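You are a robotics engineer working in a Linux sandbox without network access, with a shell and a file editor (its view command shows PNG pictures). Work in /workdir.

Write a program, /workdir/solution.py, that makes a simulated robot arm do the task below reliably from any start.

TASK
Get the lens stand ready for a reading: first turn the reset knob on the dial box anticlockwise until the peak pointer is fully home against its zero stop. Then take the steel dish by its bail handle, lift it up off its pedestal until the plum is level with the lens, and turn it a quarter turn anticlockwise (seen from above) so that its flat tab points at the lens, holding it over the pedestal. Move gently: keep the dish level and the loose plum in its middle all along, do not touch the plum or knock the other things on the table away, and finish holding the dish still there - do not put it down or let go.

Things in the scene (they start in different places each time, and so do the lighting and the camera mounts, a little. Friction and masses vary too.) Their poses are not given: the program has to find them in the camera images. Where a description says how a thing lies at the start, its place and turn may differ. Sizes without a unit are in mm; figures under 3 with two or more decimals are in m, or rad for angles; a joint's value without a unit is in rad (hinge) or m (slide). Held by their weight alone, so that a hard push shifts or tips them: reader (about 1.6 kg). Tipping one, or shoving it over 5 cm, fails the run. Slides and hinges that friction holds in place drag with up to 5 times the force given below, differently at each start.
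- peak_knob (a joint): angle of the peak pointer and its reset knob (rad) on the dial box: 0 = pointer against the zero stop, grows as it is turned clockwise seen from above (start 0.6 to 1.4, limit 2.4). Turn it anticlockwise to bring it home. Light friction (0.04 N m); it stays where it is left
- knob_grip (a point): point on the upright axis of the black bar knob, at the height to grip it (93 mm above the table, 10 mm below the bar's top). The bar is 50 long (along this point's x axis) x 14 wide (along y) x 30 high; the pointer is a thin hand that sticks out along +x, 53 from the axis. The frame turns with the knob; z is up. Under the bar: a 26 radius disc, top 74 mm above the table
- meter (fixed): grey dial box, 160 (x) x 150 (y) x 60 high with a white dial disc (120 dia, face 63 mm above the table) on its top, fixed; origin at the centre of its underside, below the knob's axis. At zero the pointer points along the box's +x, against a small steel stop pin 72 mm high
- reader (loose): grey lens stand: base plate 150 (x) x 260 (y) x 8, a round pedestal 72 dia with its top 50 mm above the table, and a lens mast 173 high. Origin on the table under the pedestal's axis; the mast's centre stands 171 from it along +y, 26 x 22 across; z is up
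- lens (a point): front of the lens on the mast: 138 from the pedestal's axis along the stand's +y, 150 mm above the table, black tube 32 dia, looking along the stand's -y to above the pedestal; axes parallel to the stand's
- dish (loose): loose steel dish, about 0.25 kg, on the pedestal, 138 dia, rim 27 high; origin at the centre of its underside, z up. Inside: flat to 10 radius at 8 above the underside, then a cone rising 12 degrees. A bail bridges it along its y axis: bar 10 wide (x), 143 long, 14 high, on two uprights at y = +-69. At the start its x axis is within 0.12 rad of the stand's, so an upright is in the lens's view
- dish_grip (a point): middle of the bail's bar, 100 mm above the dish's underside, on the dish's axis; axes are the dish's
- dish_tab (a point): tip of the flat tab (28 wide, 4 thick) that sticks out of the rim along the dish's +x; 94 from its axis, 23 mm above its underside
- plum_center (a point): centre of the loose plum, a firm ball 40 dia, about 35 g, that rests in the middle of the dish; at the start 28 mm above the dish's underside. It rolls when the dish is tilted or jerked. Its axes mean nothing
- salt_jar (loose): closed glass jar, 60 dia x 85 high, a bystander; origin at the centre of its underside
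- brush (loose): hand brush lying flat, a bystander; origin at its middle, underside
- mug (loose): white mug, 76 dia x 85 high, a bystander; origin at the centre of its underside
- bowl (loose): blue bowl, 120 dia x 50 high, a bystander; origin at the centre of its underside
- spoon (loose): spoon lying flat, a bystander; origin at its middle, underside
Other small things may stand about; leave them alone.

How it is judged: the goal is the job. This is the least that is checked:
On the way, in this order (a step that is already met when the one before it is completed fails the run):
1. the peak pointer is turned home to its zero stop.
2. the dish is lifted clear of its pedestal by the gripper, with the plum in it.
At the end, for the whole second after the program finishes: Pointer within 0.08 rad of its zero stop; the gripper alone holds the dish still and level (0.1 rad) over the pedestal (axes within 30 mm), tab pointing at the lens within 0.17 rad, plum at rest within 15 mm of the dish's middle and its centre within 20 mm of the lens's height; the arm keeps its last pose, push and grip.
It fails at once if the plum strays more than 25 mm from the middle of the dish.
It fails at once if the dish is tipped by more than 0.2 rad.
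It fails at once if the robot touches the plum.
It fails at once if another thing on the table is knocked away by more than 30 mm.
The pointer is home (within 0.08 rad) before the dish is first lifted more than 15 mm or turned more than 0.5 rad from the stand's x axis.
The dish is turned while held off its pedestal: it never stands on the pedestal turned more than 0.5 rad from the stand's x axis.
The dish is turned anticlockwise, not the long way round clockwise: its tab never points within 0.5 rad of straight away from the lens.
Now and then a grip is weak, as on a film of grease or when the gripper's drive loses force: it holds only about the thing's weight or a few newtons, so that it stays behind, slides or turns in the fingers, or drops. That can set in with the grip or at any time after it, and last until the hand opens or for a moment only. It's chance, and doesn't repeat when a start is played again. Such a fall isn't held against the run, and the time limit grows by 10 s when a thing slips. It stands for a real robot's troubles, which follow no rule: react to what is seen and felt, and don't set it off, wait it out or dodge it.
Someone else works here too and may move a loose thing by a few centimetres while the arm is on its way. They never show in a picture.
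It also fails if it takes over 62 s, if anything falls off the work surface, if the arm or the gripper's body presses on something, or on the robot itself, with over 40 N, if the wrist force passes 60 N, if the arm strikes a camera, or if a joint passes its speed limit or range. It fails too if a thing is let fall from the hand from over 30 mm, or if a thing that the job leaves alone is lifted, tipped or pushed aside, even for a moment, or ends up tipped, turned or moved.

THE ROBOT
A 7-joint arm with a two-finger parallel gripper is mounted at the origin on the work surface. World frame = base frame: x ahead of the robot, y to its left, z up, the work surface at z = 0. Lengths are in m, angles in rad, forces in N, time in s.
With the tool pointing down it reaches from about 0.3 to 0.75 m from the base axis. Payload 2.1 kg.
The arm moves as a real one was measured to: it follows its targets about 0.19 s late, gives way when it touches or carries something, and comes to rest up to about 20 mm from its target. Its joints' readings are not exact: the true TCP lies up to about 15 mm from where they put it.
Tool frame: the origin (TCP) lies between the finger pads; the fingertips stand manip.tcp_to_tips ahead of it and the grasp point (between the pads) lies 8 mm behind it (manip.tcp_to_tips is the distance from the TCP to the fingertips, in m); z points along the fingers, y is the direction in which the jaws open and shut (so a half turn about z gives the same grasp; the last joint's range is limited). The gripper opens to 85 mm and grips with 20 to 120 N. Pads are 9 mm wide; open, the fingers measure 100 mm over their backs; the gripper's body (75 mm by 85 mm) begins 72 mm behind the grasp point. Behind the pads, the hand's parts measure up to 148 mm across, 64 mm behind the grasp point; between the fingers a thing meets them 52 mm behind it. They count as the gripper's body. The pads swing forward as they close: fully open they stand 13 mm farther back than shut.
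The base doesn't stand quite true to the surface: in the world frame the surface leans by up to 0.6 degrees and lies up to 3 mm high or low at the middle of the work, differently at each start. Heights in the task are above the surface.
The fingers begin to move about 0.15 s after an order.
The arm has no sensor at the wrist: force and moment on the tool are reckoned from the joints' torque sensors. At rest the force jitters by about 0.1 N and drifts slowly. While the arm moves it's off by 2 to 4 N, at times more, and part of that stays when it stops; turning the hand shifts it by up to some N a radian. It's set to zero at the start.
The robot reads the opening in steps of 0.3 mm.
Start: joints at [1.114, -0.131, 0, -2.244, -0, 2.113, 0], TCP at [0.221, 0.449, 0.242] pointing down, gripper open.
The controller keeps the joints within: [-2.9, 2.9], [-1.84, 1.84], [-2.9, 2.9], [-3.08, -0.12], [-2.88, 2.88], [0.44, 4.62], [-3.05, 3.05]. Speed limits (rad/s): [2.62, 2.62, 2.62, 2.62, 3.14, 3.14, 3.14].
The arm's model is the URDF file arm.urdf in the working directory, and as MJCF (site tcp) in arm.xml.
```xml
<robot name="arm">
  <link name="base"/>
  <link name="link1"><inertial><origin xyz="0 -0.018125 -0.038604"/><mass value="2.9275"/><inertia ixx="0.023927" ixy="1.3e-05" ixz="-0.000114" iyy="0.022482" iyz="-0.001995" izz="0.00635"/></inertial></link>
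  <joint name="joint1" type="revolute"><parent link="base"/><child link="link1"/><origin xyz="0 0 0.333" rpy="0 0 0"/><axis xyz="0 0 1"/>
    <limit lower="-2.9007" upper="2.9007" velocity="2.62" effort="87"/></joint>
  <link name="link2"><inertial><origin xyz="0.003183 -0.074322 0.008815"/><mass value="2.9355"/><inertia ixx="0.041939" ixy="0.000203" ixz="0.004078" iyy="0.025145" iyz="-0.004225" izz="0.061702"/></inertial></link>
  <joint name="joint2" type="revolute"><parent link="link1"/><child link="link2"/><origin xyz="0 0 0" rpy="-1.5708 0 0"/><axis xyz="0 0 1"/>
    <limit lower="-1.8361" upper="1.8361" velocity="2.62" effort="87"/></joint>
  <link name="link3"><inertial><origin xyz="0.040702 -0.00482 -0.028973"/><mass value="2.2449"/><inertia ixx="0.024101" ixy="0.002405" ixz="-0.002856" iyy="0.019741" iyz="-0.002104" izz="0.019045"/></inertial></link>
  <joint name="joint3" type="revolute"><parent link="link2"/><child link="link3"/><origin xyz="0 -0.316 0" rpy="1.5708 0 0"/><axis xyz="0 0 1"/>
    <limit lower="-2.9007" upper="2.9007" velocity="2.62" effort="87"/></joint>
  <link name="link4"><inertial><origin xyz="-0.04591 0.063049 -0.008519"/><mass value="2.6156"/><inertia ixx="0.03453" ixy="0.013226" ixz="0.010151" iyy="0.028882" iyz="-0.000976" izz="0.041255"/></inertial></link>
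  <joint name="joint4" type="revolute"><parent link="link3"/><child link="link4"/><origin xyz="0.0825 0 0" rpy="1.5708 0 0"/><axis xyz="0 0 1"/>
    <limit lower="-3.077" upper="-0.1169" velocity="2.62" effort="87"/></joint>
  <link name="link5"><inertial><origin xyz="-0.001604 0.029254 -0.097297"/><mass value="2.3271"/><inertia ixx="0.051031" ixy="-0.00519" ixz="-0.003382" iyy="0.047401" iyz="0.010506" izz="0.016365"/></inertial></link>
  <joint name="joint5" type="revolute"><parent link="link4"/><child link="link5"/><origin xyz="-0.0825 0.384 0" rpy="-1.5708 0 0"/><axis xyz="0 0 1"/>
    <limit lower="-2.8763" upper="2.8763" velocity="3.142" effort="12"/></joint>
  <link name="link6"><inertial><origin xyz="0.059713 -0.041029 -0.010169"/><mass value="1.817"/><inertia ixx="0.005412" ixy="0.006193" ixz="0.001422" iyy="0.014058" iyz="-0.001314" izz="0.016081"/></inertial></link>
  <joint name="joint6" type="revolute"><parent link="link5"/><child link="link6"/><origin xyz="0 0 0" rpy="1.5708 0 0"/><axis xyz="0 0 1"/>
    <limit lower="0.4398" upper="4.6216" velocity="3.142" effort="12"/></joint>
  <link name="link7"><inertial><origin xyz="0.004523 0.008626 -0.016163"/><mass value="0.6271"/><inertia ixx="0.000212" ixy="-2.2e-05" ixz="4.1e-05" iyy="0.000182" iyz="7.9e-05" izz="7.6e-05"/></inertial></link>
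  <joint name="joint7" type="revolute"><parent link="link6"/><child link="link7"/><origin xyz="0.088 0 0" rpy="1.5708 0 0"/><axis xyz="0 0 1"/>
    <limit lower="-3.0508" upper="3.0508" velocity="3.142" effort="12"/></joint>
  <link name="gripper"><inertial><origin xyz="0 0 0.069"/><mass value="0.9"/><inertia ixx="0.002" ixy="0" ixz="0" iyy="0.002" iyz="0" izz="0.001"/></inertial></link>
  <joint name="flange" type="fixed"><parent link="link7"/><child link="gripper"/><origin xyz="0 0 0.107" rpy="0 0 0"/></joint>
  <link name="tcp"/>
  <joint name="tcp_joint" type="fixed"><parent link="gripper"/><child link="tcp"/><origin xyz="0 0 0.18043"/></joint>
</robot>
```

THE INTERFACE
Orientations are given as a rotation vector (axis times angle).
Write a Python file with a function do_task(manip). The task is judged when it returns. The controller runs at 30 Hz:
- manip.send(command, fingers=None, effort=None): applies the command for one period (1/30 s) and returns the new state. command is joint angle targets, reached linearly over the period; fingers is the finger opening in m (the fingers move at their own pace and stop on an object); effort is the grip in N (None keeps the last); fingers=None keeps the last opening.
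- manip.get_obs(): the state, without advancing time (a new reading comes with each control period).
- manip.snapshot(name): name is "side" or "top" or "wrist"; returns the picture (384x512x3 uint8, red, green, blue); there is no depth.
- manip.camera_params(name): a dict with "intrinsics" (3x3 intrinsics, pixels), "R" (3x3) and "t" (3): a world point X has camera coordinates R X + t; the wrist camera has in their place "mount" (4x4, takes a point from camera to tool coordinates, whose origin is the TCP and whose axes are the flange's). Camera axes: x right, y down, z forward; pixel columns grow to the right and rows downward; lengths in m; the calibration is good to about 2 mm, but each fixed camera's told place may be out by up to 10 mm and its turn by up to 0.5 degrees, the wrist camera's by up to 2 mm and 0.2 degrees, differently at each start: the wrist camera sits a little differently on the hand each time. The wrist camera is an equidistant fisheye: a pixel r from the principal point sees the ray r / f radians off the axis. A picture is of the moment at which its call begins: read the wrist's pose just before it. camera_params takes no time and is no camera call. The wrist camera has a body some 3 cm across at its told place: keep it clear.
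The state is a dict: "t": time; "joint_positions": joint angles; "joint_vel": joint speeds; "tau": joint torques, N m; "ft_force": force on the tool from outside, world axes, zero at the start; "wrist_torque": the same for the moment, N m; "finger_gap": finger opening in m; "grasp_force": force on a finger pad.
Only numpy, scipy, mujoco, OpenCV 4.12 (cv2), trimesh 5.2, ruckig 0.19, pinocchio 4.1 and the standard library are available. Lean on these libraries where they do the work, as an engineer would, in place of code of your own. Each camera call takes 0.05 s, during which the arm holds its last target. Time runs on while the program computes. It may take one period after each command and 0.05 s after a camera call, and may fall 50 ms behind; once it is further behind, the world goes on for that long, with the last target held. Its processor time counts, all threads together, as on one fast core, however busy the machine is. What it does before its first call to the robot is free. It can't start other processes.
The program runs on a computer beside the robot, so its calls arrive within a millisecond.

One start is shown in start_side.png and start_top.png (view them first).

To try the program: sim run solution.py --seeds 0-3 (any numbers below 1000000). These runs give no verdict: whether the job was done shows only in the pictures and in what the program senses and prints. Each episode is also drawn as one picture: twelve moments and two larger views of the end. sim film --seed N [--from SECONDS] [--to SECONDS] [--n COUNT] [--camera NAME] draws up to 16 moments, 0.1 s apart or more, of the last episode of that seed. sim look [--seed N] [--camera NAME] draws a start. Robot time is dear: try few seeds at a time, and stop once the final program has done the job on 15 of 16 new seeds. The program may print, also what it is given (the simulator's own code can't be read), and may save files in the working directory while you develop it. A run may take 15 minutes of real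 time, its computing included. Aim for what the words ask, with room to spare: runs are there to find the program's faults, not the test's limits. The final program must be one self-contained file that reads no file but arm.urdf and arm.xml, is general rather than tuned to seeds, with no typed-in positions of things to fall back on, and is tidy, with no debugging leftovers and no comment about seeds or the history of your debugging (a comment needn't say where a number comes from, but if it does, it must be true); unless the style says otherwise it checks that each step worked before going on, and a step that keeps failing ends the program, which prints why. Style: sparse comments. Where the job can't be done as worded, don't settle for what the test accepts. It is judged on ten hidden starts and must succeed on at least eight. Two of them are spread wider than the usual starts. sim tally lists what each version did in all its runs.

View /workdir/start_side.png

View /workdir/start_top.png

```bash
cd /workdir; ls -la; cat arm.xml; sim --help; nproc; which python python3
```

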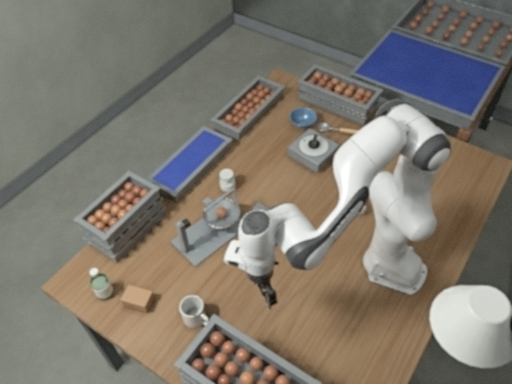

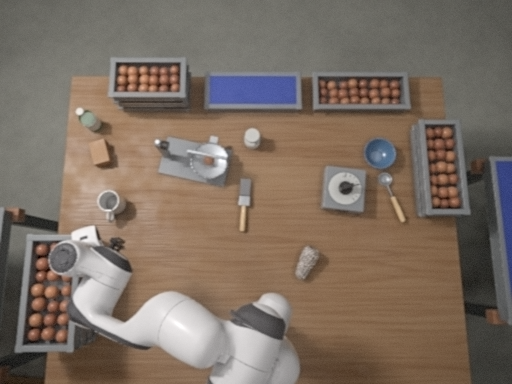

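```text
total 548
drwxr-xr-x  3 agent agent   4096 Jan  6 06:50 .
drwxr-xr-x 23 root  root    4096 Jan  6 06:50 ..
-rw-r--r--  1 agent agent   3549 Jan  1  1970 arm.urdf
-rw-r--r--  1 agent agent   2519 Jan  1  1970 arm.xml
drwxr-xr-x  2 agent agent   4096 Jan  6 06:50 pics
-rw-r--r--  1 agent agent 266871 Jan  1  1970 start_side.png
-rw-r--r--  1 agent agent 267796 Jan  1  1970 start_top.png
<mujoco model="arm">
  <compiler angle="radian" eulerseq="XYZ"/>
  <worldbody>
    <body name="link1" pos="0 0 0.333" euler="0 0 0">
      <joint name="joint1" axis="0 0 1" range="-2.9007 2.9007" armature="0.161"/>
      <inertial pos="0 -0.018125 -0.038604" mass="2.9275" fullinertia="0.023927 0.022482 0.00635 1.3e-05 -0.000114 -0.001995"/>
      <body name="link2" pos="0 0 0" euler="-1.5708 0 0">
        <joint name="joint2" axis="0 0 1" range="-1.8361 1.8361" armature="0.236"/>
        <inertial pos="0.003183 -0.074322 0.008815" mass="2.9355" fullinertia="0.041939 0.025145 0.061702 0.000203 0.004078 -0.004225"/>
        <body name="link3" pos="0 -0.316 0" euler="1.5708 0 0">
          <joint name="joint3" axis="0 0 1" range="-2.9007 2.9007" armature="0.154"/>
          <inertial pos="0.040702 -0.00482 -0.028973" mass="2.2449" fullinertia="0.024101 0.019741 0.019045 0.002405 -0.002856 -0.002104"/>
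          <body name="link4" pos="0.0825 0 0" euler="1.5708 0 0">
            <joint name="joint4" axis="0 0 1" range="-3.077 -0.1169" armature="0.104"/>
            <inertial pos="-0.04591 0.063049 -0.008519" mass="2.6156" fullinertia="0.03453 0.028882 0.041255 0.013226 0.010151 -0.000976"/>
            <body name="link5" pos="-0.0825 0.384 0" euler="-1.5708 0 0">
              <joint name="joint5" axis="0 0 1" range="-2.8763 2.8763" armature="0.0567"/>
              <inertial pos="-0.001604 0.029254 -0.097297" mass="2.3271" fullinertia="0.051031 0.047401 0.016365 -0.00519 -0.003382 0.010506"/>
              <body name="link6" pos="0 0 0" euler="1.5708 0 0">
                <joint name="joint6" axis="0 0 1" range="0.4398 4.6216" armature="0.0485"/>
                <inertial pos="0.059713 -0.041029 -0.010169" mass="1.817" fullinertia="0.005412 0.014058 0.016081 0.006193 0.001422 -0.001314"/>
                <body name="link7" pos="0.088 0 0" euler="1.5708 0 0">
                  <joint name="joint7" axis="0 0 1" range="-3.0508 3.0508" armature="0.033"/>
                  <inertial pos="0.004523 0.008626 -0.016163" mass="0.6271" fullinertia="0.000212 0.000182 7.6e-05 -2.2e-05 4.1e-05 7.9e-05"/>
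                  <body name="gripper" pos="0 0 0.107" euler="0 0 0">
                    <inertial pos="0 0 0.069" mass="0.9" diaginertia="0.002 0.002 0.001"/>
                    <site name="tcp" pos="0 0 0.18043"/>
                  </body>
                </body>
              </body>
            </body>
          </body>
        </body>
      </body>
    </body>
  </worldbody>
</mujoco>usage: sim [-h] {run,look,film,tally} ...

positional arguments:
  {run,look,film,tally}

options:
  -h, --help            show this help message and exit
4
/bin/python
/bin/python3
```

```bash
cd /workdir; for c in run look film tally; do sim $c --help; done; ls pics; python -c "import matplotlib; print(matplotlib.__version__)"; python -c "import PIL; print(PIL.__version__)"; python --version; pip list 2>/dev/null
```

```bash
cd /workdir; sim look --seed 1; sim look --seed 1 --camera wrist; ls pics
```

```text
usage: sim run [-h] [--seeds SEEDS] [--film] program

positional arguments:
  program

options:
  -h, --help     show this help message and exit
  --seeds SEEDS
  --film
usage: sim look [-h] [--seed SEED] [--camera CAMERA]

options:
  -h, --help       show this help message and exit
  --seed SEED
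  --camera CAMERA
usage: sim film [-h] [--seed SEED] [--from START] [--to STOP] [--n N]
                [--camera CAMERA]

options:
  -h, --help       show this help message and exit
  --seed SEED
  --from START
  --to STOP
  --n N
  --camera CAMERA
usage: sim tally [-h] [program]

positional arguments:
  program

options:
  -h, --help  show this help message and exit
12.3.0
Python 3.13.15
Traceback (most recent call last):
  File "<string>", line 1, in <module>
    import matplotlib; print(matplotlib.__version__)
    ^^^^^^^^^^^^^^^^^
ModuleNotFoundError: No module named 'matplotlib'
```

```text
picture: /workdir/pics/look_1.png
picture: /workdir/pics/look_2.png
look_1.png
look_2.png
```

View /workdir/pics/look_1.png

View /workdir/pics/look_2.png

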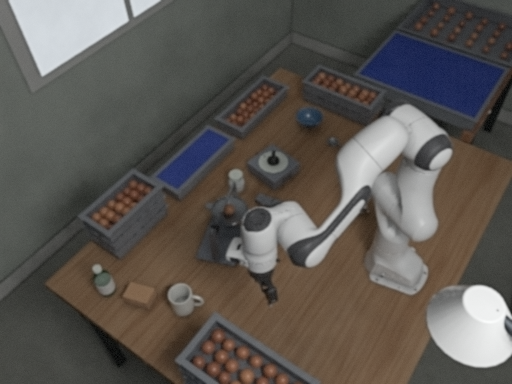

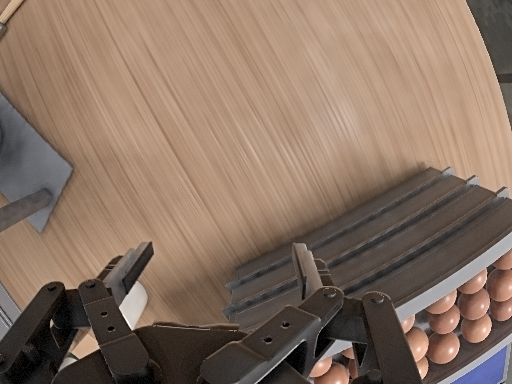

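```bash
cd /workdir; mkdir -p dev/looks; for s in $(seq 0 23); do p=$(sim look --seed $s --camera top | awk '{print $2}'); cp $p dev/looks/top_$s.png; done; python -c "
import cv2,numpy as np
for k in range(2):
  ims=[cv2.imread(f'dev/looks/top_{s}.png')[40:330,40:480] for s in range(12*k,12*k+12)]
  cv2.imwrite(f'dev/m{k}.png',np.vstack([np.hstack(ims[i*4:i*4+4]) for i in range(3)]))
"
```

View /workdir/dev/m0.png

View /workdir/dev/m1.png

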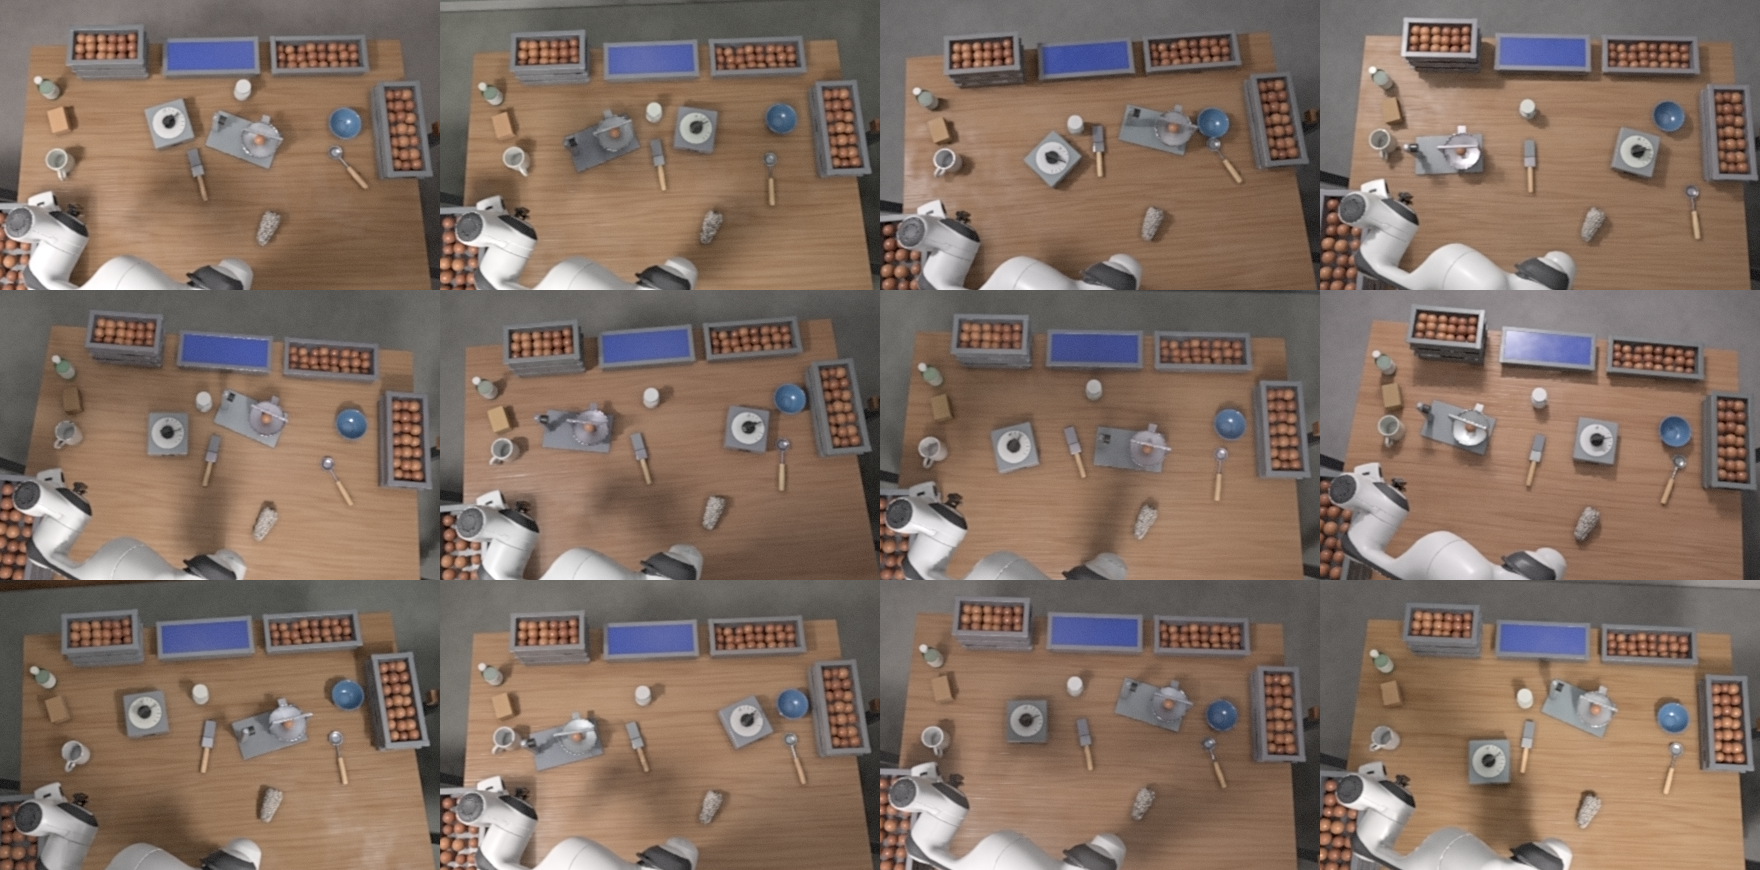

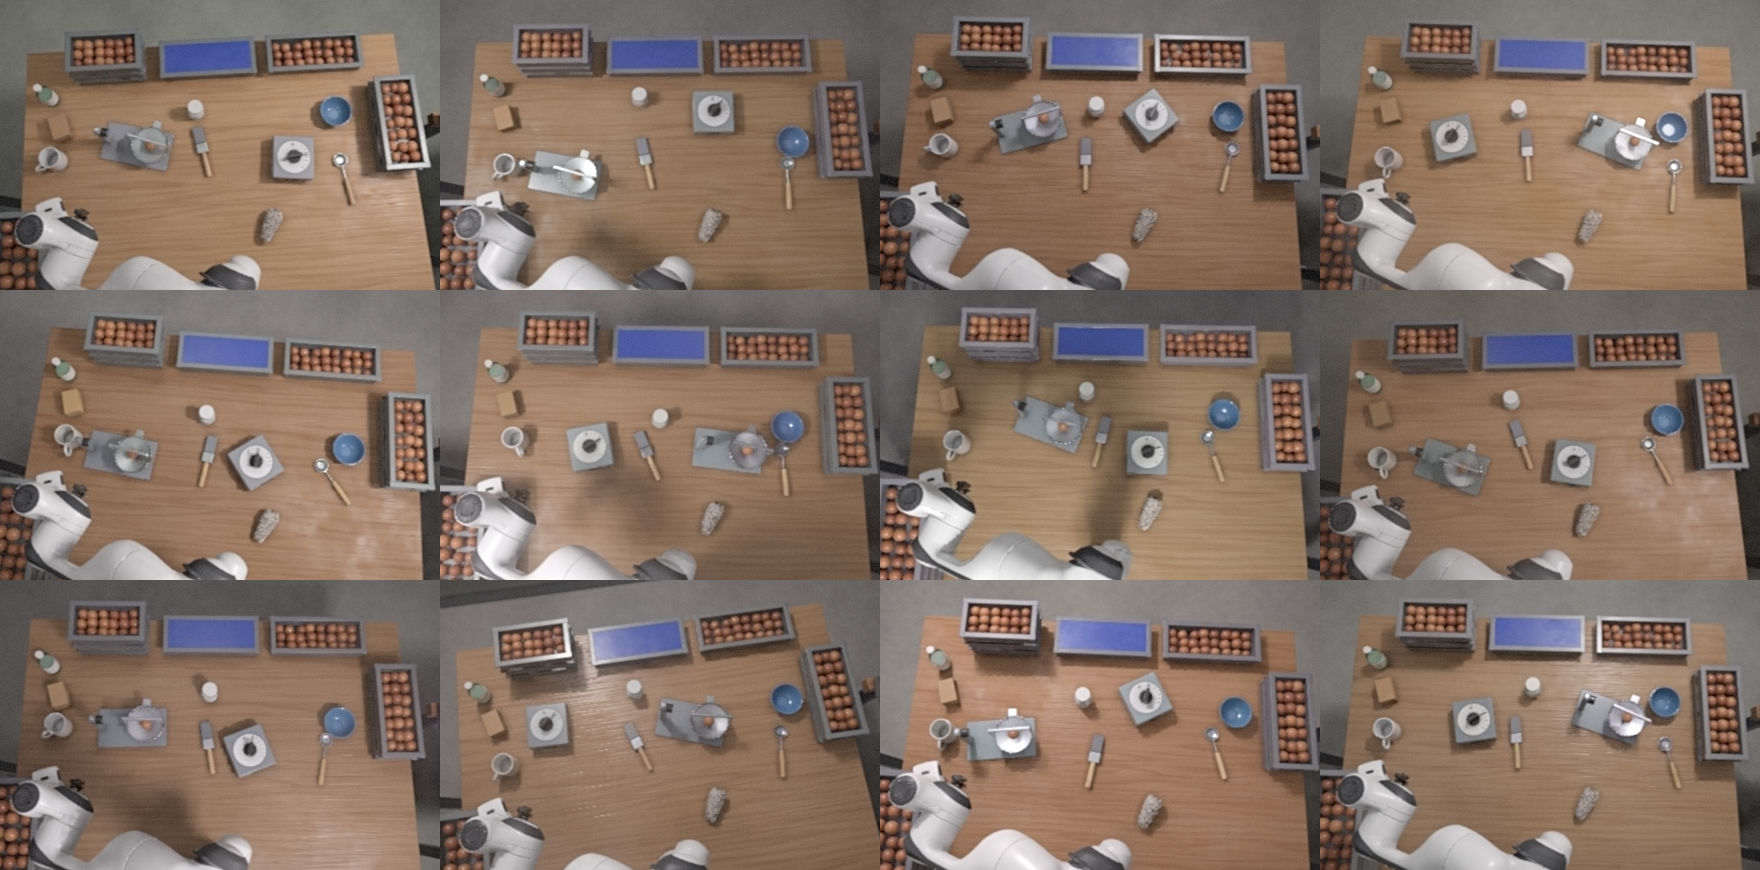

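```bash
cd /workdir; cat > dev/p0.py <<'E'
import numpy as np, pickle, time
def do_task(manip):
    np.set_printoptions(precision=4,suppress=True)
    print(manip.get_obs(), manip.tcp_to_tips, [a for a in dir(manip) if a[0]!='_'])
    d={}
    for n in ['top','side','wrist']:
        print(n,manip.camera_params(n)); d[n]=(manip.camera_params(n),manip.snapshot(n))
    pickle.dump(d,open('dev/p0.pkl','wb'))
E
time sim run dev/p0.py --seeds 0; ls dev pics | head -60
```

```text
seed 0: ran (1.45 s)
  peaks (forces smoothed over 0.04 s; joint_speed as a share of its limit): {'wrist_N': 0.04, 'joint_speed': 0.0}
  printed:
    {'t': 0.0, 'joint_positions': array([ 1.114 , -0.1271,  0.    , -2.2431, -0.    ,  2.1127,  0.    ]), 'joint_vel': array([-0.0006, -0.0004, -0.0006,  0.    ,  0.0003,  0.0009, -0.0002]), 'tau': array([ -0.0729, -27.1455,  -0.2121,  23.3425,   0.6822,   2.4441,
            -0.0536]), 'ft_force': array([0., 0., 0.]), 'wrist_torque': array([-0.0024, -0.0016, -0.0036]), 'grasp_force': 0.0, 'finger_gap': 0.085412} 0.011 ['MotionError', 'camera_params', 'get_obs', 'send', 'snapshot', 'tcp_to_tips']
    top {'intrinsics': array([[403.8636,   0.    , 254.1182],
           [  0.    , 403.8636, 187.4447],
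           [  0.    ,   0.    ,   1.    ]]), 'R': array([[-0.0244, -0.9997, -0.0081],
           [-0.9772,  0.0256, -0.2108],
           [ 0.2109,  0.0028, -0.9775]]), 't': array([0.0258, 0.5062, 1.4395])}
    side {'intrinsics': array([[503.281 ,   0.    , 266.2644],
           [  0.    , 503.281 , 188.4571],
           [  0.    ,   0.    ,   1.    ]]), 'R': array([[-0.8023, -0.5968,  0.0104],
           [-0.4637,  0.6122, -0.6405],
           [ 0.3759, -0.5187, -0.7679]]), 't': array([0.4007, 0.2799, 1.7855])}
    wrist {'intrinsics': array([[297.3186,   0.    , 257.4887],
           [  0.    , 297.3186, 193.4186],
           [  0.    ,   0.    ,   1.    ]]), 'mount': array([[-0.0002,  0.9594,  0.282 , -0.0806],
           [-1.    ,  0.0001, -0.0012, -0.0216],
           [-0.0012, -0.282 ,  0.9594, -0.1603],
           [ 0.    ,  0.    ,  0.    ,  1.    ]])}
1 run
dev:
looks
m0.png
m1.png
p0.pkl
p0.py

pics:
look_1.png
look_10.png
look_11.png
look_12.png
look_13.png
look_14.png
look_15.png
look_16.png
look_17.png
look_18.png
look_19.png
look_2.png
look_20.png
look_21.png
look_22.png
look_23.png
look_24.png
look_25.png
look_26.png
look_3.png
look_4.png
look_5.png
look_6.png
look_7.png
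look_8.png
look_9.png

real	0m2.584s
user	0m0.024s
sys	0m0.004s
```

```bash
cd /workdir; cat > dev/base.py <<'E'
import numpy as np, mujoco, cv2
from scipy.spatial.transform import Rotation as Rot
M=mujoco.MjModel.from_xml_path('arm.xml'); D=mujoco.MjData(M)
def fk(q):
    D.qpos[:]=q; mujoco.mj_kinematics(M,D); T=np.eye(4); T[:3,:3]=D.site_xmat[0].reshape(3,3); T[:3,3]=D.site_xpos[0]; return T
def down(p,yaw):
    c,s=np.cos(yaw),np.sin(yaw); T=np.eye(4); T[:3,:3]=[[c,s,0],[s,-c,0],[0,0,-1]]; T[:3,3]=p; return T
def ik(T,q,n=20):
    q=q.copy(); J=np.zeros((6,7))
    for _ in range(n):
        C=fk(q); mujoco.mj_comPos(M,D); mujoco.mj_jacSite(M,D,J[:3],J[3:],0)
        e=np.r_[T[:3,3]-C[:3,3],Rot.from_matrix(T[:3,:3]@C[:3,:3].T).as_rotvec()]
        if np.abs(e).max()<1e-6: break
        k=[0,1,3,4,5,6]; q[k]+=np.linalg.solve(J[:,k],e)
    return q
E
cat > dev/p1.py <<'E'
import pickle
exec(open('dev/base.py').read())
def do_task(manip):
    np.set_printoptions(precision=4,suppress=True)
    cp=manip.camera_params('top')
    def back(u,v,z):
        d=cp['R'].T@np.linalg.solve(cp['intrinsics'],[u,v,1]); o=-cp['R'].T@cp['t']; return o+d*(z-o[2])/d[2]
    k=back(210,163,.09); p=back(300,179,.08); print(k,p)
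    o=manip.get_obs(); st=dict(q=o['joint_positions'].copy()); T=fk(st['q']); st['x']=np.r_[T[:3,3],np.arctan2(T[1,0],T[0,0])]
    log=[];shots=[]
    def go(x,dur,f=None,wait=25):
        x=np.array(x); n=int(dur*30)
        for i in range(n+wait):
            s=min(1,(i+1)/n); s=s**3*(10-15*s+6*s*s); y=st['x']+(x-st['x'])*s
            st['q']=ik(down(y[:3],y[3]),st['q']); o=manip.send(st['q'],fingers=f); log.append((y,st['q'],o))
        st['x']=x; T=fk(o['joint_positions'])
        print(x,T[:3,3]-x[:3],Rot.from_matrix(T[:3,:3]@down(x[:3],x[3])[:3,:3].T).as_rotvec(),o['joint_positions']-st['q'],o['ft_force'],o['finger_gap'])
        shots.append((o['joint_positions'],manip.snapshot('wrist')))
    go([.22,.45,.32,1.114],.8)
    go([k[0],k[1],.3,0],2.5)
    go([k[0],k[1],.2,-.8],1.5)
    go([k[0],k[1],.14,-.8],1,f=.05)
    go([k[0],k[1],.32,-.8],1.5)
    go([p[0],p[1],.32,0],2,f=.085)
    go([p[0],p[1],.32,-1.9],2)
    go([p[0],p[1],.25,-1.9],1)
    go([p[0],p[1],.20,-1.9],1,f=.045)
    go([p[0],p[1],.23,-.3],2,f=.01)
    pickle.dump(dict(log=log,shots=shots,cam=manip.camera_params('wrist')),open('dev/p1.pkl','wb'))
    ims=[s[1][...,::-1] for s in shots[1:]]
    cv2.imwrite('dev/m.png',np.vstack([np.hstack(ims[i*3:i*3+3]) for i in range(3)]))
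E
time sim run dev/p1.py --seeds 0
```

View /workdir/dev/m.png

```text
seed 0: ran (25.54 s, 0.11 s of it while the program computed)
  peaks (forces smoothed over 0.04 s; joint_speed as a share of its limit): {'wrist_N': 1.18, 'joint_speed': 0.55}
  printed:
    [0.5946 0.172  0.09  ] [ 0.5282 -0.1551  0.08  ]
    [0.22  0.45  0.32  1.114] [ 0.0026  0.0033 -0.0046] [ 0.0123 -0.006   0.0003] [-0.0018  0.0031 -0.     -0.0116  0.      0.0284 -0.0021] [ 0.6043  0.5628 -0.9962] 0.085412
    [0.5946 0.172  0.3    0.    ] [ 0.0006 -0.     -0.0054] [ 0.0022 -0.015   0.0207] [ 0.0103 -0.0096 -0.0107 -0.0305  0.      0.0359 -0.0209] [ 1.7178 -1.9131 -1.2699] 0.085412
    [ 0.5946  0.172   0.2    -0.8   ] [-0.0014 -0.0008 -0.0021] [-0.0082  0.0188  0.0202] [ 0.0103  0.0131 -0.0107  0.0179  0.     -0.0252 -0.0203] [ 2.2382 -5.3269  0.5351] 0.085412
    [ 0.5946  0.172   0.14   -0.8   ] [-0.0013 -0.001  -0.0037] [-0.009   0.0188  0.0203] [ 0.0103  0.0148 -0.0107  0.0169  0.     -0.0226 -0.0201] [ 1.9438 -6.1687  1.1893] 0.049878
    [ 0.5946  0.172   0.32   -0.8   ] [ 0.0032  0.0008 -0.0068] [ 0.0012 -0.0118  0.0199] [ 0.0103  0.0015 -0.0107 -0.0179  0.      0.031  -0.0201] [ 1.9908 -5.7495 -0.9365] 0.049878
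    [ 0.5282 -0.1551  0.32    0.    ] [ 0.0018  0.     -0.0032] [ 0.0067  0.0232 -0.0155] [ 0.012   0.0271 -0.011   0.0294  0.     -0.0265  0.0165] [ 2.7866 -1.8741 -0.7409] 0.08508600000000001
    [ 0.5282 -0.1551  0.32   -1.9   ] [ 0.0018  0.     -0.0034] [0.0071 0.023  0.0205] [ 0.012   0.0271 -0.011   0.0289  0.     -0.0259 -0.0195] [-1.412  -6.9126 -1.0996] 0.08508600000000001
    [ 0.5282 -0.1551  0.25   -1.9   ] [-0.0021  0.0011 -0.0031] [0.0069 0.0235 0.0204] [ 0.012   0.0148 -0.011   0.0156  0.     -0.0252 -0.0194] [-1.1574 -9.1108  0.8747] 0.08508600000000001
    [ 0.5282 -0.1551  0.2    -1.9   ] [-0.0022  0.0011 -0.0026] [0.0061 0.0229 0.0204] [ 0.012   0.0131 -0.011   0.0152  0.     -0.0258 -0.0194] [-0.812  -8.6625  0.2156] 0.044988
    [ 0.5282 -0.1551  0.23   -0.3   ] [ 0.0048 -0.0009 -0.0101] [-0.0034 -0.0101 -0.0154] [ 0.012   0.0168 -0.011  -0.009   0.      0.0364  0.0164] [ 2.5674 -4.483  -1.5649] 0.010106
seed 0 drawn, picture: /workdir/pics/film_2_0.png
1 run

real	0m19.766s
user	0m0.022s
sys	0m0.004s
```

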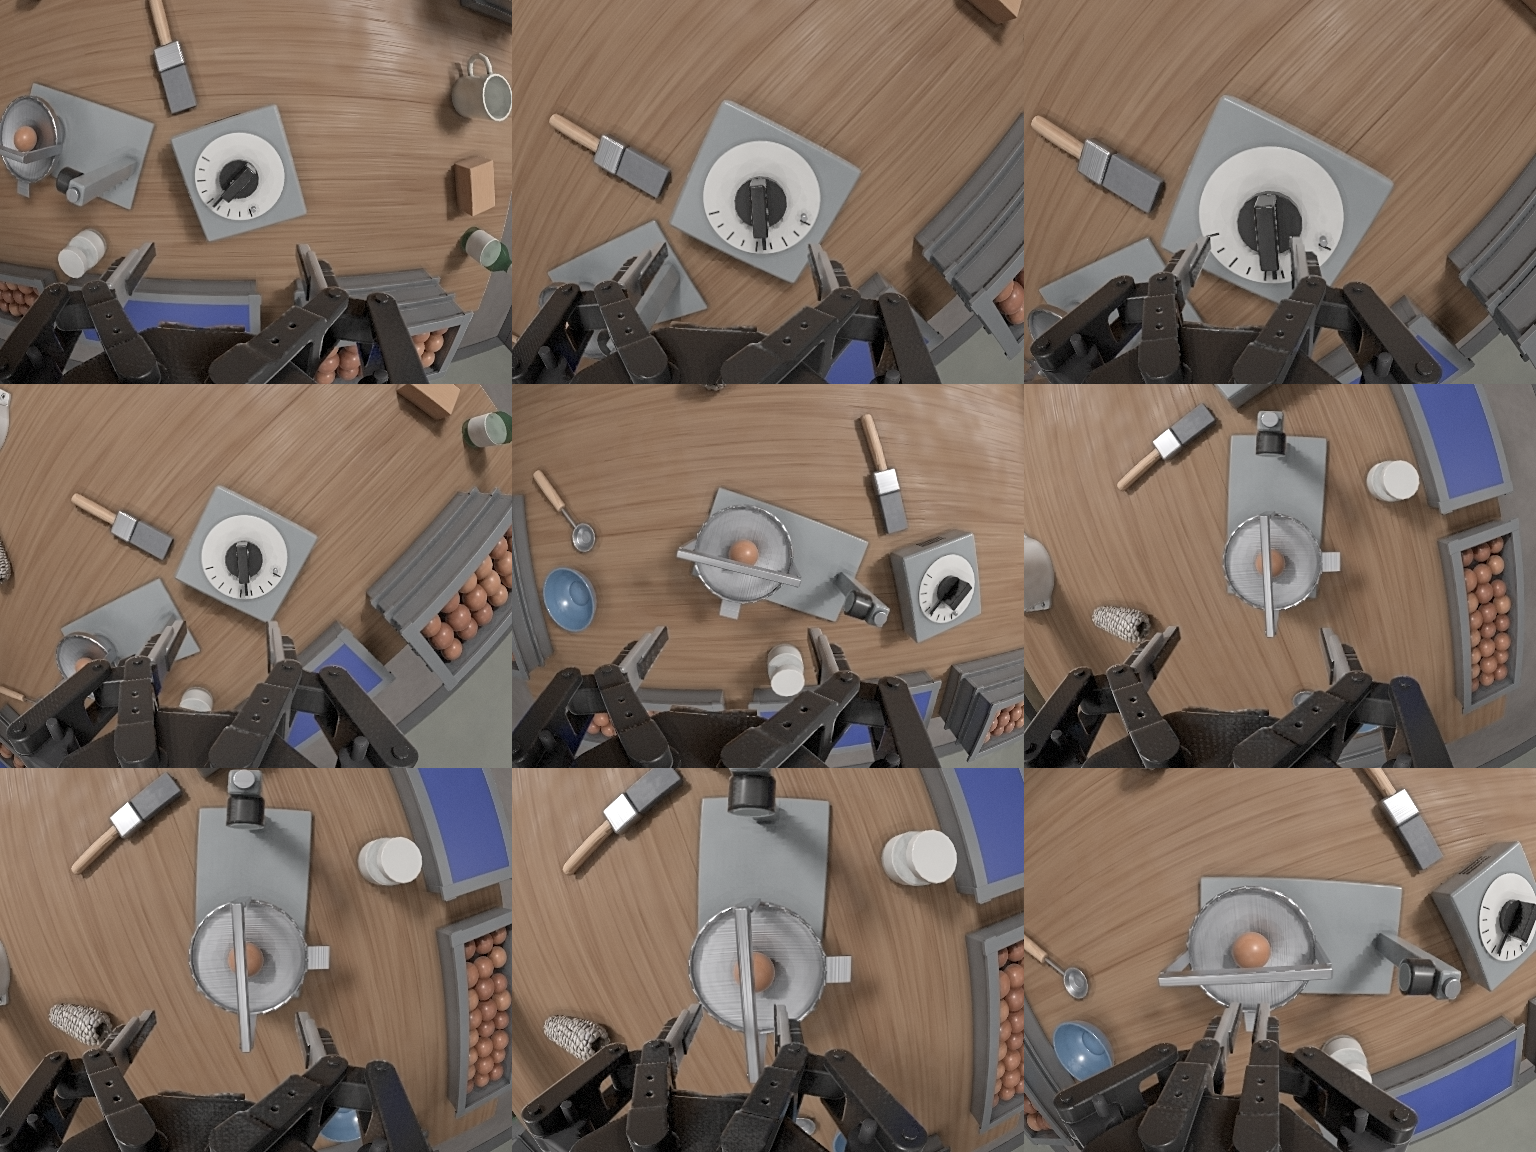

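```bash
cd /workdir; python -c "
import pickle,cv2,numpy as np
d=pickle.load(open('dev/p1.pkl','rb'));S=[s[1][...,::-1] for s in d['shots']]
z=lambda i,x,y:cv2.resize(S[i][y:y+220,x:x+220],None,fx=3.6,fy=3.6,interpolation=cv2.INTER_CUBIC)
cv2.imwrite('dev/m.png',np.vstack([np.hstack([z(2,140,90),z(3,140,90)]),np.hstack([z(7,140,80),z(9,130,80)])]))
np.set_printoptions(precision=4,suppress=True,linewidth=200)
L=d['log']
for i in range(45,160,3): print(i,L[i][1]-L[i-1][1],L[i][2]['joint_positions']-L[i][1])
"
```

View /workdir/dev/m.png

```text
45 [0. 0. 0. 0. 0. 0. 0.] [-0.0018  0.0031 -0.     -0.0116  0.      0.0284 -0.0021]
48 [0. 0. 0. 0. 0. 0. 0.] [-0.0018  0.0031 -0.     -0.0116  0.      0.0284 -0.0021]
51 [-0.0004 -0.0001  0.     -0.0001  0.      0.      0.0001] [-0.0012  0.0033 -0.     -0.0114  0.      0.0284 -0.0022]
54 [-0.0017 -0.0005  0.     -0.0006  0.      0.0001  0.0004] [ 0.0024  0.0042 -0.     -0.0102  0.      0.0281 -0.003 ]
57 [-0.0037 -0.001   0.     -0.0012  0.      0.0003  0.0008] [ 0.0114  0.0066 -0.     -0.0072  0.      0.0275 -0.0049]
60 [-0.0062 -0.0014  0.     -0.0019  0.      0.0004  0.0013] [ 0.027   0.0104 -0.0001 -0.0022  0.      0.0261 -0.0082]
63 [-0.009  -0.0018  0.     -0.0024  0.      0.0006  0.0018] [ 0.0454  0.0155 -0.0001  0.0044  0.      0.0239 -0.0131]
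66 [-0.012  -0.0018  0.     -0.0025  0.      0.0007  0.0023] [ 0.0627  0.0209 -0.0002  0.0119  0.      0.021  -0.0194]
69 [-0.0149 -0.0013  0.     -0.0021  0.      0.0009  0.0027] [ 0.0788  0.0253 -0.0011  0.0187  0.      0.0176 -0.0258]
72 [-0.0175 -0.0002  0.     -0.0012 -0.      0.001   0.0031] [ 0.094   0.0271 -0.0025  0.022   0.      0.0148 -0.0313]
75 [-0.0197  0.0014  0.      0.0004 -0.      0.001   0.0035] [ 0.1076  0.0246 -0.004   0.02    0.      0.0118 -0.0363]
78 [-0.0213  0.0035  0.      0.0025 -0.      0.001   0.004 ] [ 0.1189  0.0162 -0.0055  0.0122  0.      0.0088 -0.0411]
81 [-0.0222  0.006   0.      0.0051 -0.      0.0009  0.0047] [ 0.1266  0.0007 -0.0068 -0.0019  0.      0.006  -0.0463]
84 [-0.0223  0.0084  0.      0.0078 -0.      0.0006  0.0054] [ 0.1303 -0.0219 -0.0081 -0.0227  0.      0.0038 -0.052 ]
87 [-0.0216  0.0107  0.      0.0105 -0.      0.0002  0.0063] [ 0.1295 -0.0491 -0.0092 -0.0514  0.      0.0028 -0.0583]
90 [-0.0202  0.0125  0.      0.0129 -0.     -0.0004  0.007 ] [ 0.1246 -0.075  -0.01   -0.0813  0.      0.0033 -0.0643]
93 [-0.0183  0.0137  0.      0.0148 -0.     -0.0011  0.0076] [ 0.1166 -0.0947 -0.0103 -0.1047  0.      0.0058 -0.0693]
96 [-0.0162  0.0142  0.      0.0159 -0.     -0.0017  0.0079] [ 0.1064 -0.1067 -0.0106 -0.1209  0.      0.0103 -0.0727]
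99 [-0.0138  0.0139  0.      0.0161 -0.     -0.0022  0.0077] [ 0.0945 -0.1114 -0.0107 -0.1305  0.      0.0165 -0.074 ]
102 [-0.0114  0.0129  0.      0.0154 -0.     -0.0025  0.0072] [ 0.0815 -0.1095 -0.0107 -0.1341  0.      0.0239 -0.0732]
105 [-0.0091  0.0113  0.      0.0138 -0.     -0.0026  0.0063] [ 0.0682 -0.1022 -0.0107 -0.1318  0.      0.0317 -0.0701]
108 [-0.0068  0.0092  0.      0.0115 -0.     -0.0024  0.0052] [ 0.0551 -0.0906 -0.0107 -0.124   0.      0.039  -0.0648]
111 [-0.0048  0.0068  0.      0.0087 -0.     -0.0019  0.0038] [ 0.043  -0.0759 -0.0107 -0.1113  0.      0.0452 -0.0579]
114 [-0.003   0.0044  0.      0.0057 -0.     -0.0013  0.0025] [ 0.0321 -0.0594 -0.0107 -0.095   0.      0.0496 -0.0498]
117 [-0.0015  0.0023  0.      0.003  -0.     -0.0007  0.0013] [ 0.0228 -0.0429 -0.0107 -0.0767  0.      0.0496 -0.0416]
120 [-0.0005  0.0007  0.      0.001  -0.     -0.0002  0.0004] [ 0.0158 -0.0281 -0.0107 -0.0586  0.      0.0461 -0.034 ]
123 [-0.  0.  0.  0. -0. -0.  0.] [ 0.0115 -0.0172 -0.0107 -0.0442  0.      0.0421 -0.028 ]
126 [0. 0. 0. 0. 0. 0. 0.] [ 0.0103 -0.0115 -0.0107 -0.0359  0.      0.0392 -0.0242]
129 [0. 0. 0. 0. 0. 0. 0.] [ 0.0103 -0.0097 -0.0107 -0.0324  0.      0.0375 -0.0222]
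132 [0. 0. 0. 0. 0. 0. 0.] [ 0.0103 -0.0096 -0.0107 -0.0312  0.      0.0365 -0.0214]
135 [0. 0. 0. 0. 0. 0. 0.] [ 0.0103 -0.0096 -0.0107 -0.0306  0.      0.036  -0.0211]
138 [0. 0. 0. 0. 0. 0. 0.] [ 0.0103 -0.0096 -0.0107 -0.0305  0.      0.0359 -0.021 ]
141 [0. 0. 0. 0. 0. 0. 0.] [ 0.0103 -0.0096 -0.0107 -0.0305  0.      0.0359 -0.0209]
144 [0. 0. 0. 0. 0. 0. 0.] [ 0.0103 -0.0096 -0.0107 -0.0305  0.      0.0359 -0.0209]
147 [0. 0. 0. 0. 0. 0. 0.] [ 0.0103 -0.0096 -0.0107 -0.0305  0.      0.0359 -0.0209]
150 [-0.      0.      0.     -0.0002 -0.      0.0002  0.0006] [ 0.0103 -0.0097 -0.0107 -0.0303  0.      0.0357 -0.0216]
153 [-0.      0.0002  0.     -0.0011 -0.      0.0013  0.0043] [ 0.0103 -0.01   -0.0107 -0.0281  0.      0.033  -0.0299]
156 [-0.      0.0005  0.     -0.0027 -0.      0.0031  0.0103] [ 0.0103 -0.0111 -0.0107 -0.0217  0.      0.0256 -0.0507]
159 [-0.      0.0009  0.     -0.0043 -0.      0.0052  0.0171] [ 0.0103 -0.0123 -0.0107 -0.0104  0.      0.0121 -0.0813]
```

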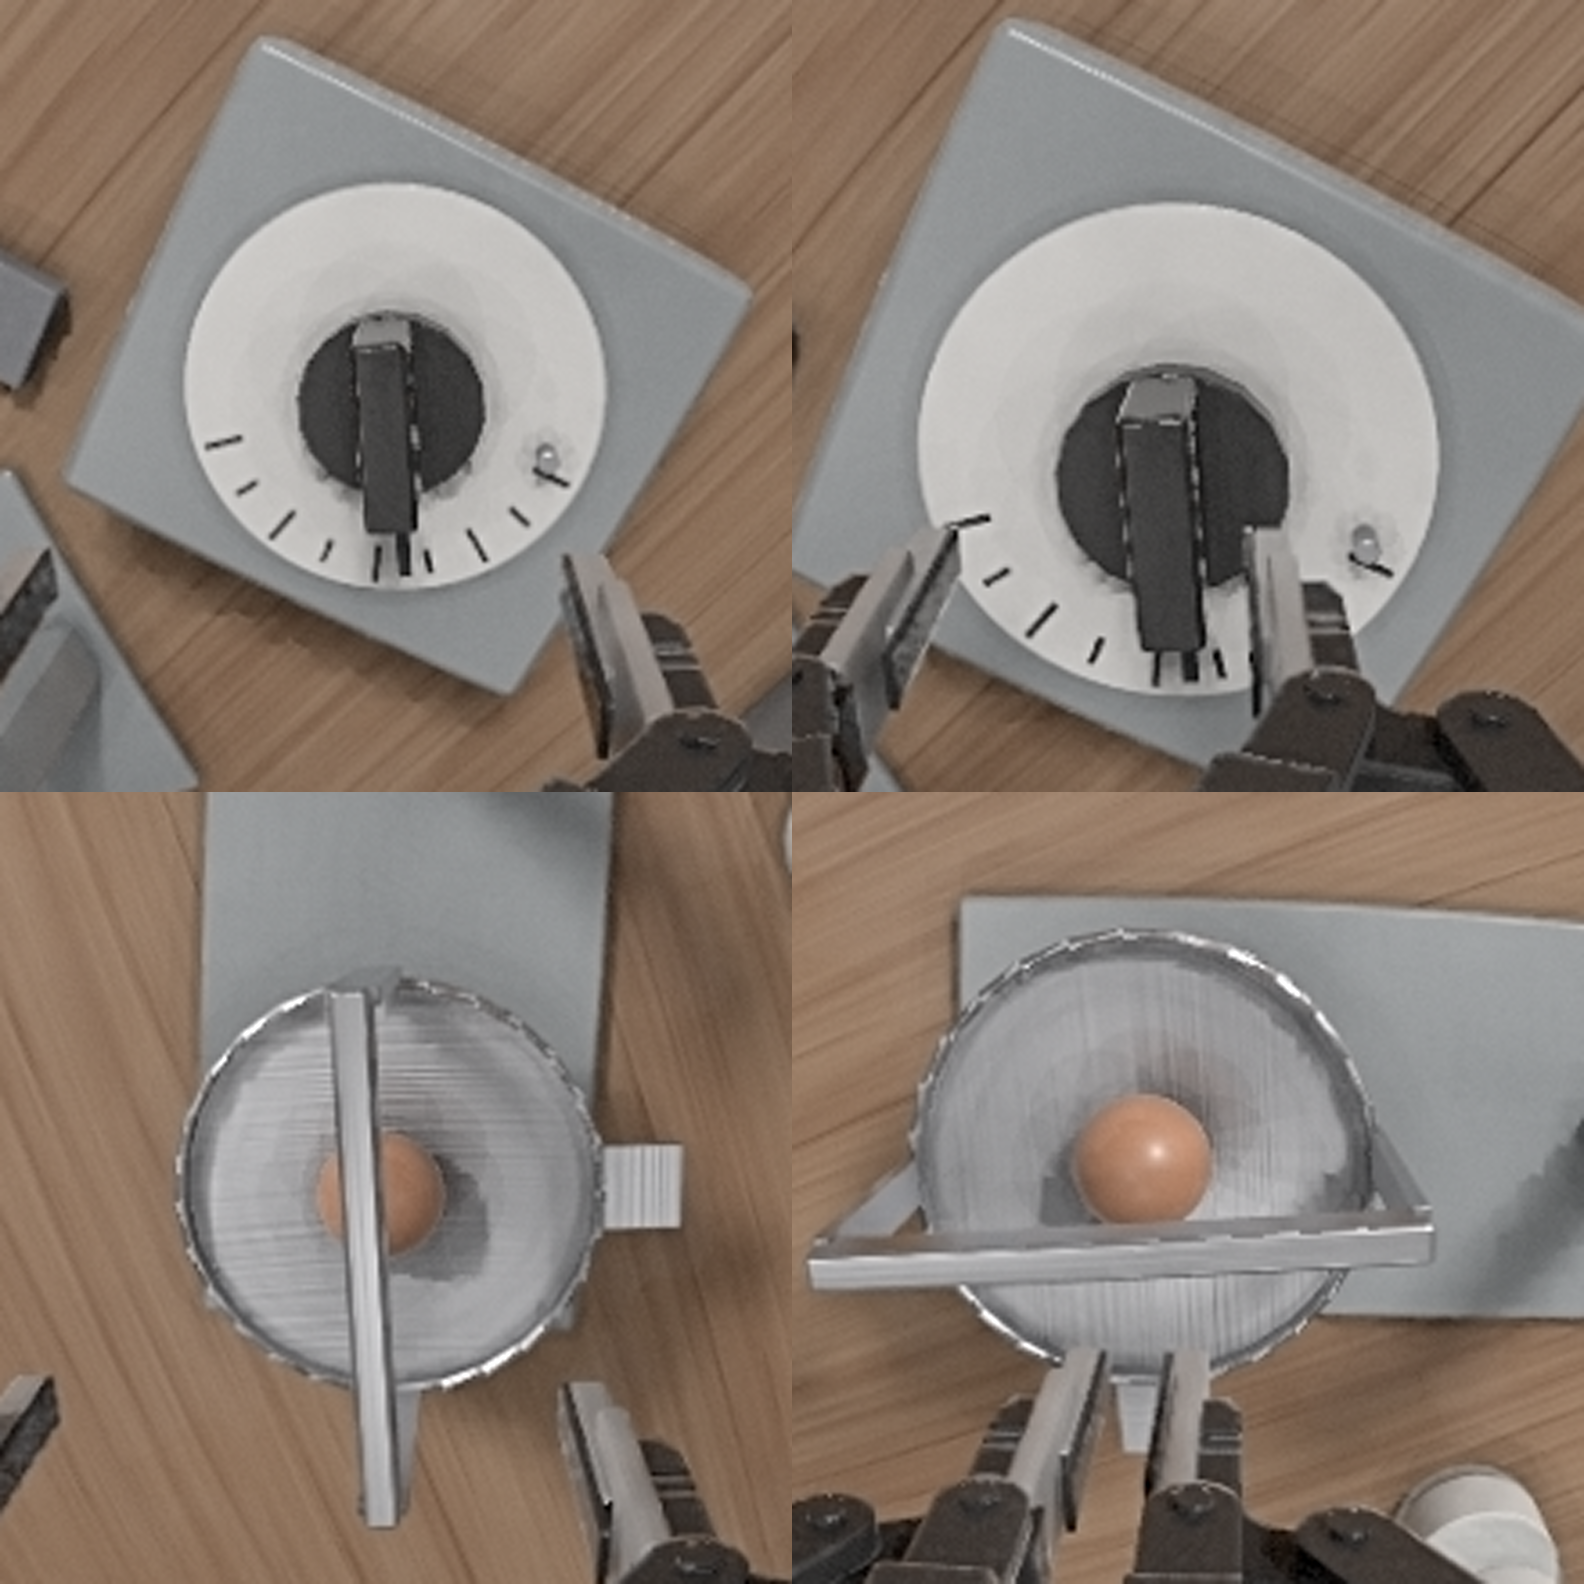

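```bash
cd /workdir; cat > dev/a1.py <<'E'
exec(open('dev/base.py').read())
import pickle
from scipy.optimize import least_squares
np.set_printoptions(precision=4,suppress=True,linewidth=200)
d=pickle.load(open('dev/p1.pkl','rb')); K=d['cam']['intrinsics']
def proj(i,X):
    C=fk(d['shots'][i][0])@d['cam']['mount']; c=(X-C[:3,3])@C[:3,:3]; r=np.hypot(c[...,0],c[...,1]); s=np.arctan2(r,c[...,2])/r
    return c[...,:2]*s[...,None]*K[0,0]+K[:2,2]
def rect(i,c,yaw,z,half,res):
    a=np.arange(-half,half,res); u,v=np.meshgrid(a,-a); X=np.stack([c[0]+u*np.cos(yaw)-v*np.sin(yaw),c[1]+u*np.sin(yaw)+v*np.cos(yaw),0*u+z],-1)
    return cv2.remap(d['shots'][i][1][...,::-1].copy(),proj(i,X).astype('f4'),None,cv2.INTER_CUBIC)
A=[rect(2,[.5946,.172],0.3,.063,.1,.00025),rect(7,[.528,-.12],-.33,.077,.1,.00025)]
B=[rect(5,[.55,-.09],-.33,.008,.2,.0005),rect(6,[.55,-.09],-.33,.16,.2,.0005)]
cv2.imwrite('dev/m.png',np.vstack([np.hstack(A),np.hstack(B)]))
L=d['log'];U=np.array([l[1] for l in L]);Q=np.array([l[2]['joint_positions'] for l in L])
for j in [0,1,3,5,6]:
  def f(p):
    q=Q[0,j];o=[]
    t=np.arange(len(U)); u=np.interp(t-p[3],t,U[:,j])
    for k in t:
        e=u[k]+p[2]-q; q+=np.sign(e)*max(abs(e)-p[1],0)*(1-np.exp(-1/30/p[0])); o.append(q)
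    return np.array(o)-Q[:,j]
  r=least_squares(f,[.13,.015,0,1.3]);print(j,r.x,r.fun.std())
E
python dev/a1.py
```

View /workdir/dev/m.png

```text
0 [ 0.0004  0.0113 -0.0001  5.3387] 0.0012061337821659055
1 [0.2218 0.0023 0.0141 2.7508] 0.010220125903965075
3 [0.2092 0.0172 0.0032 1.6243] 0.009557305245349942
5 [0.0347 0.0289 0.0029 4.8474] 0.003107356482213831
6 [ 0.0978  0.0182 -0.0027  3.1867] 0.0026045766527812986
/workdir/dev/a1.py:21: RuntimeWarning: overflow encountered in scalar multiply
  e=u[k]+p[2]-q; q+=np.sign(e)*max(abs(e)-p[1],0)*(1-np.exp(-1/30/p[0])); o.append(q)
```

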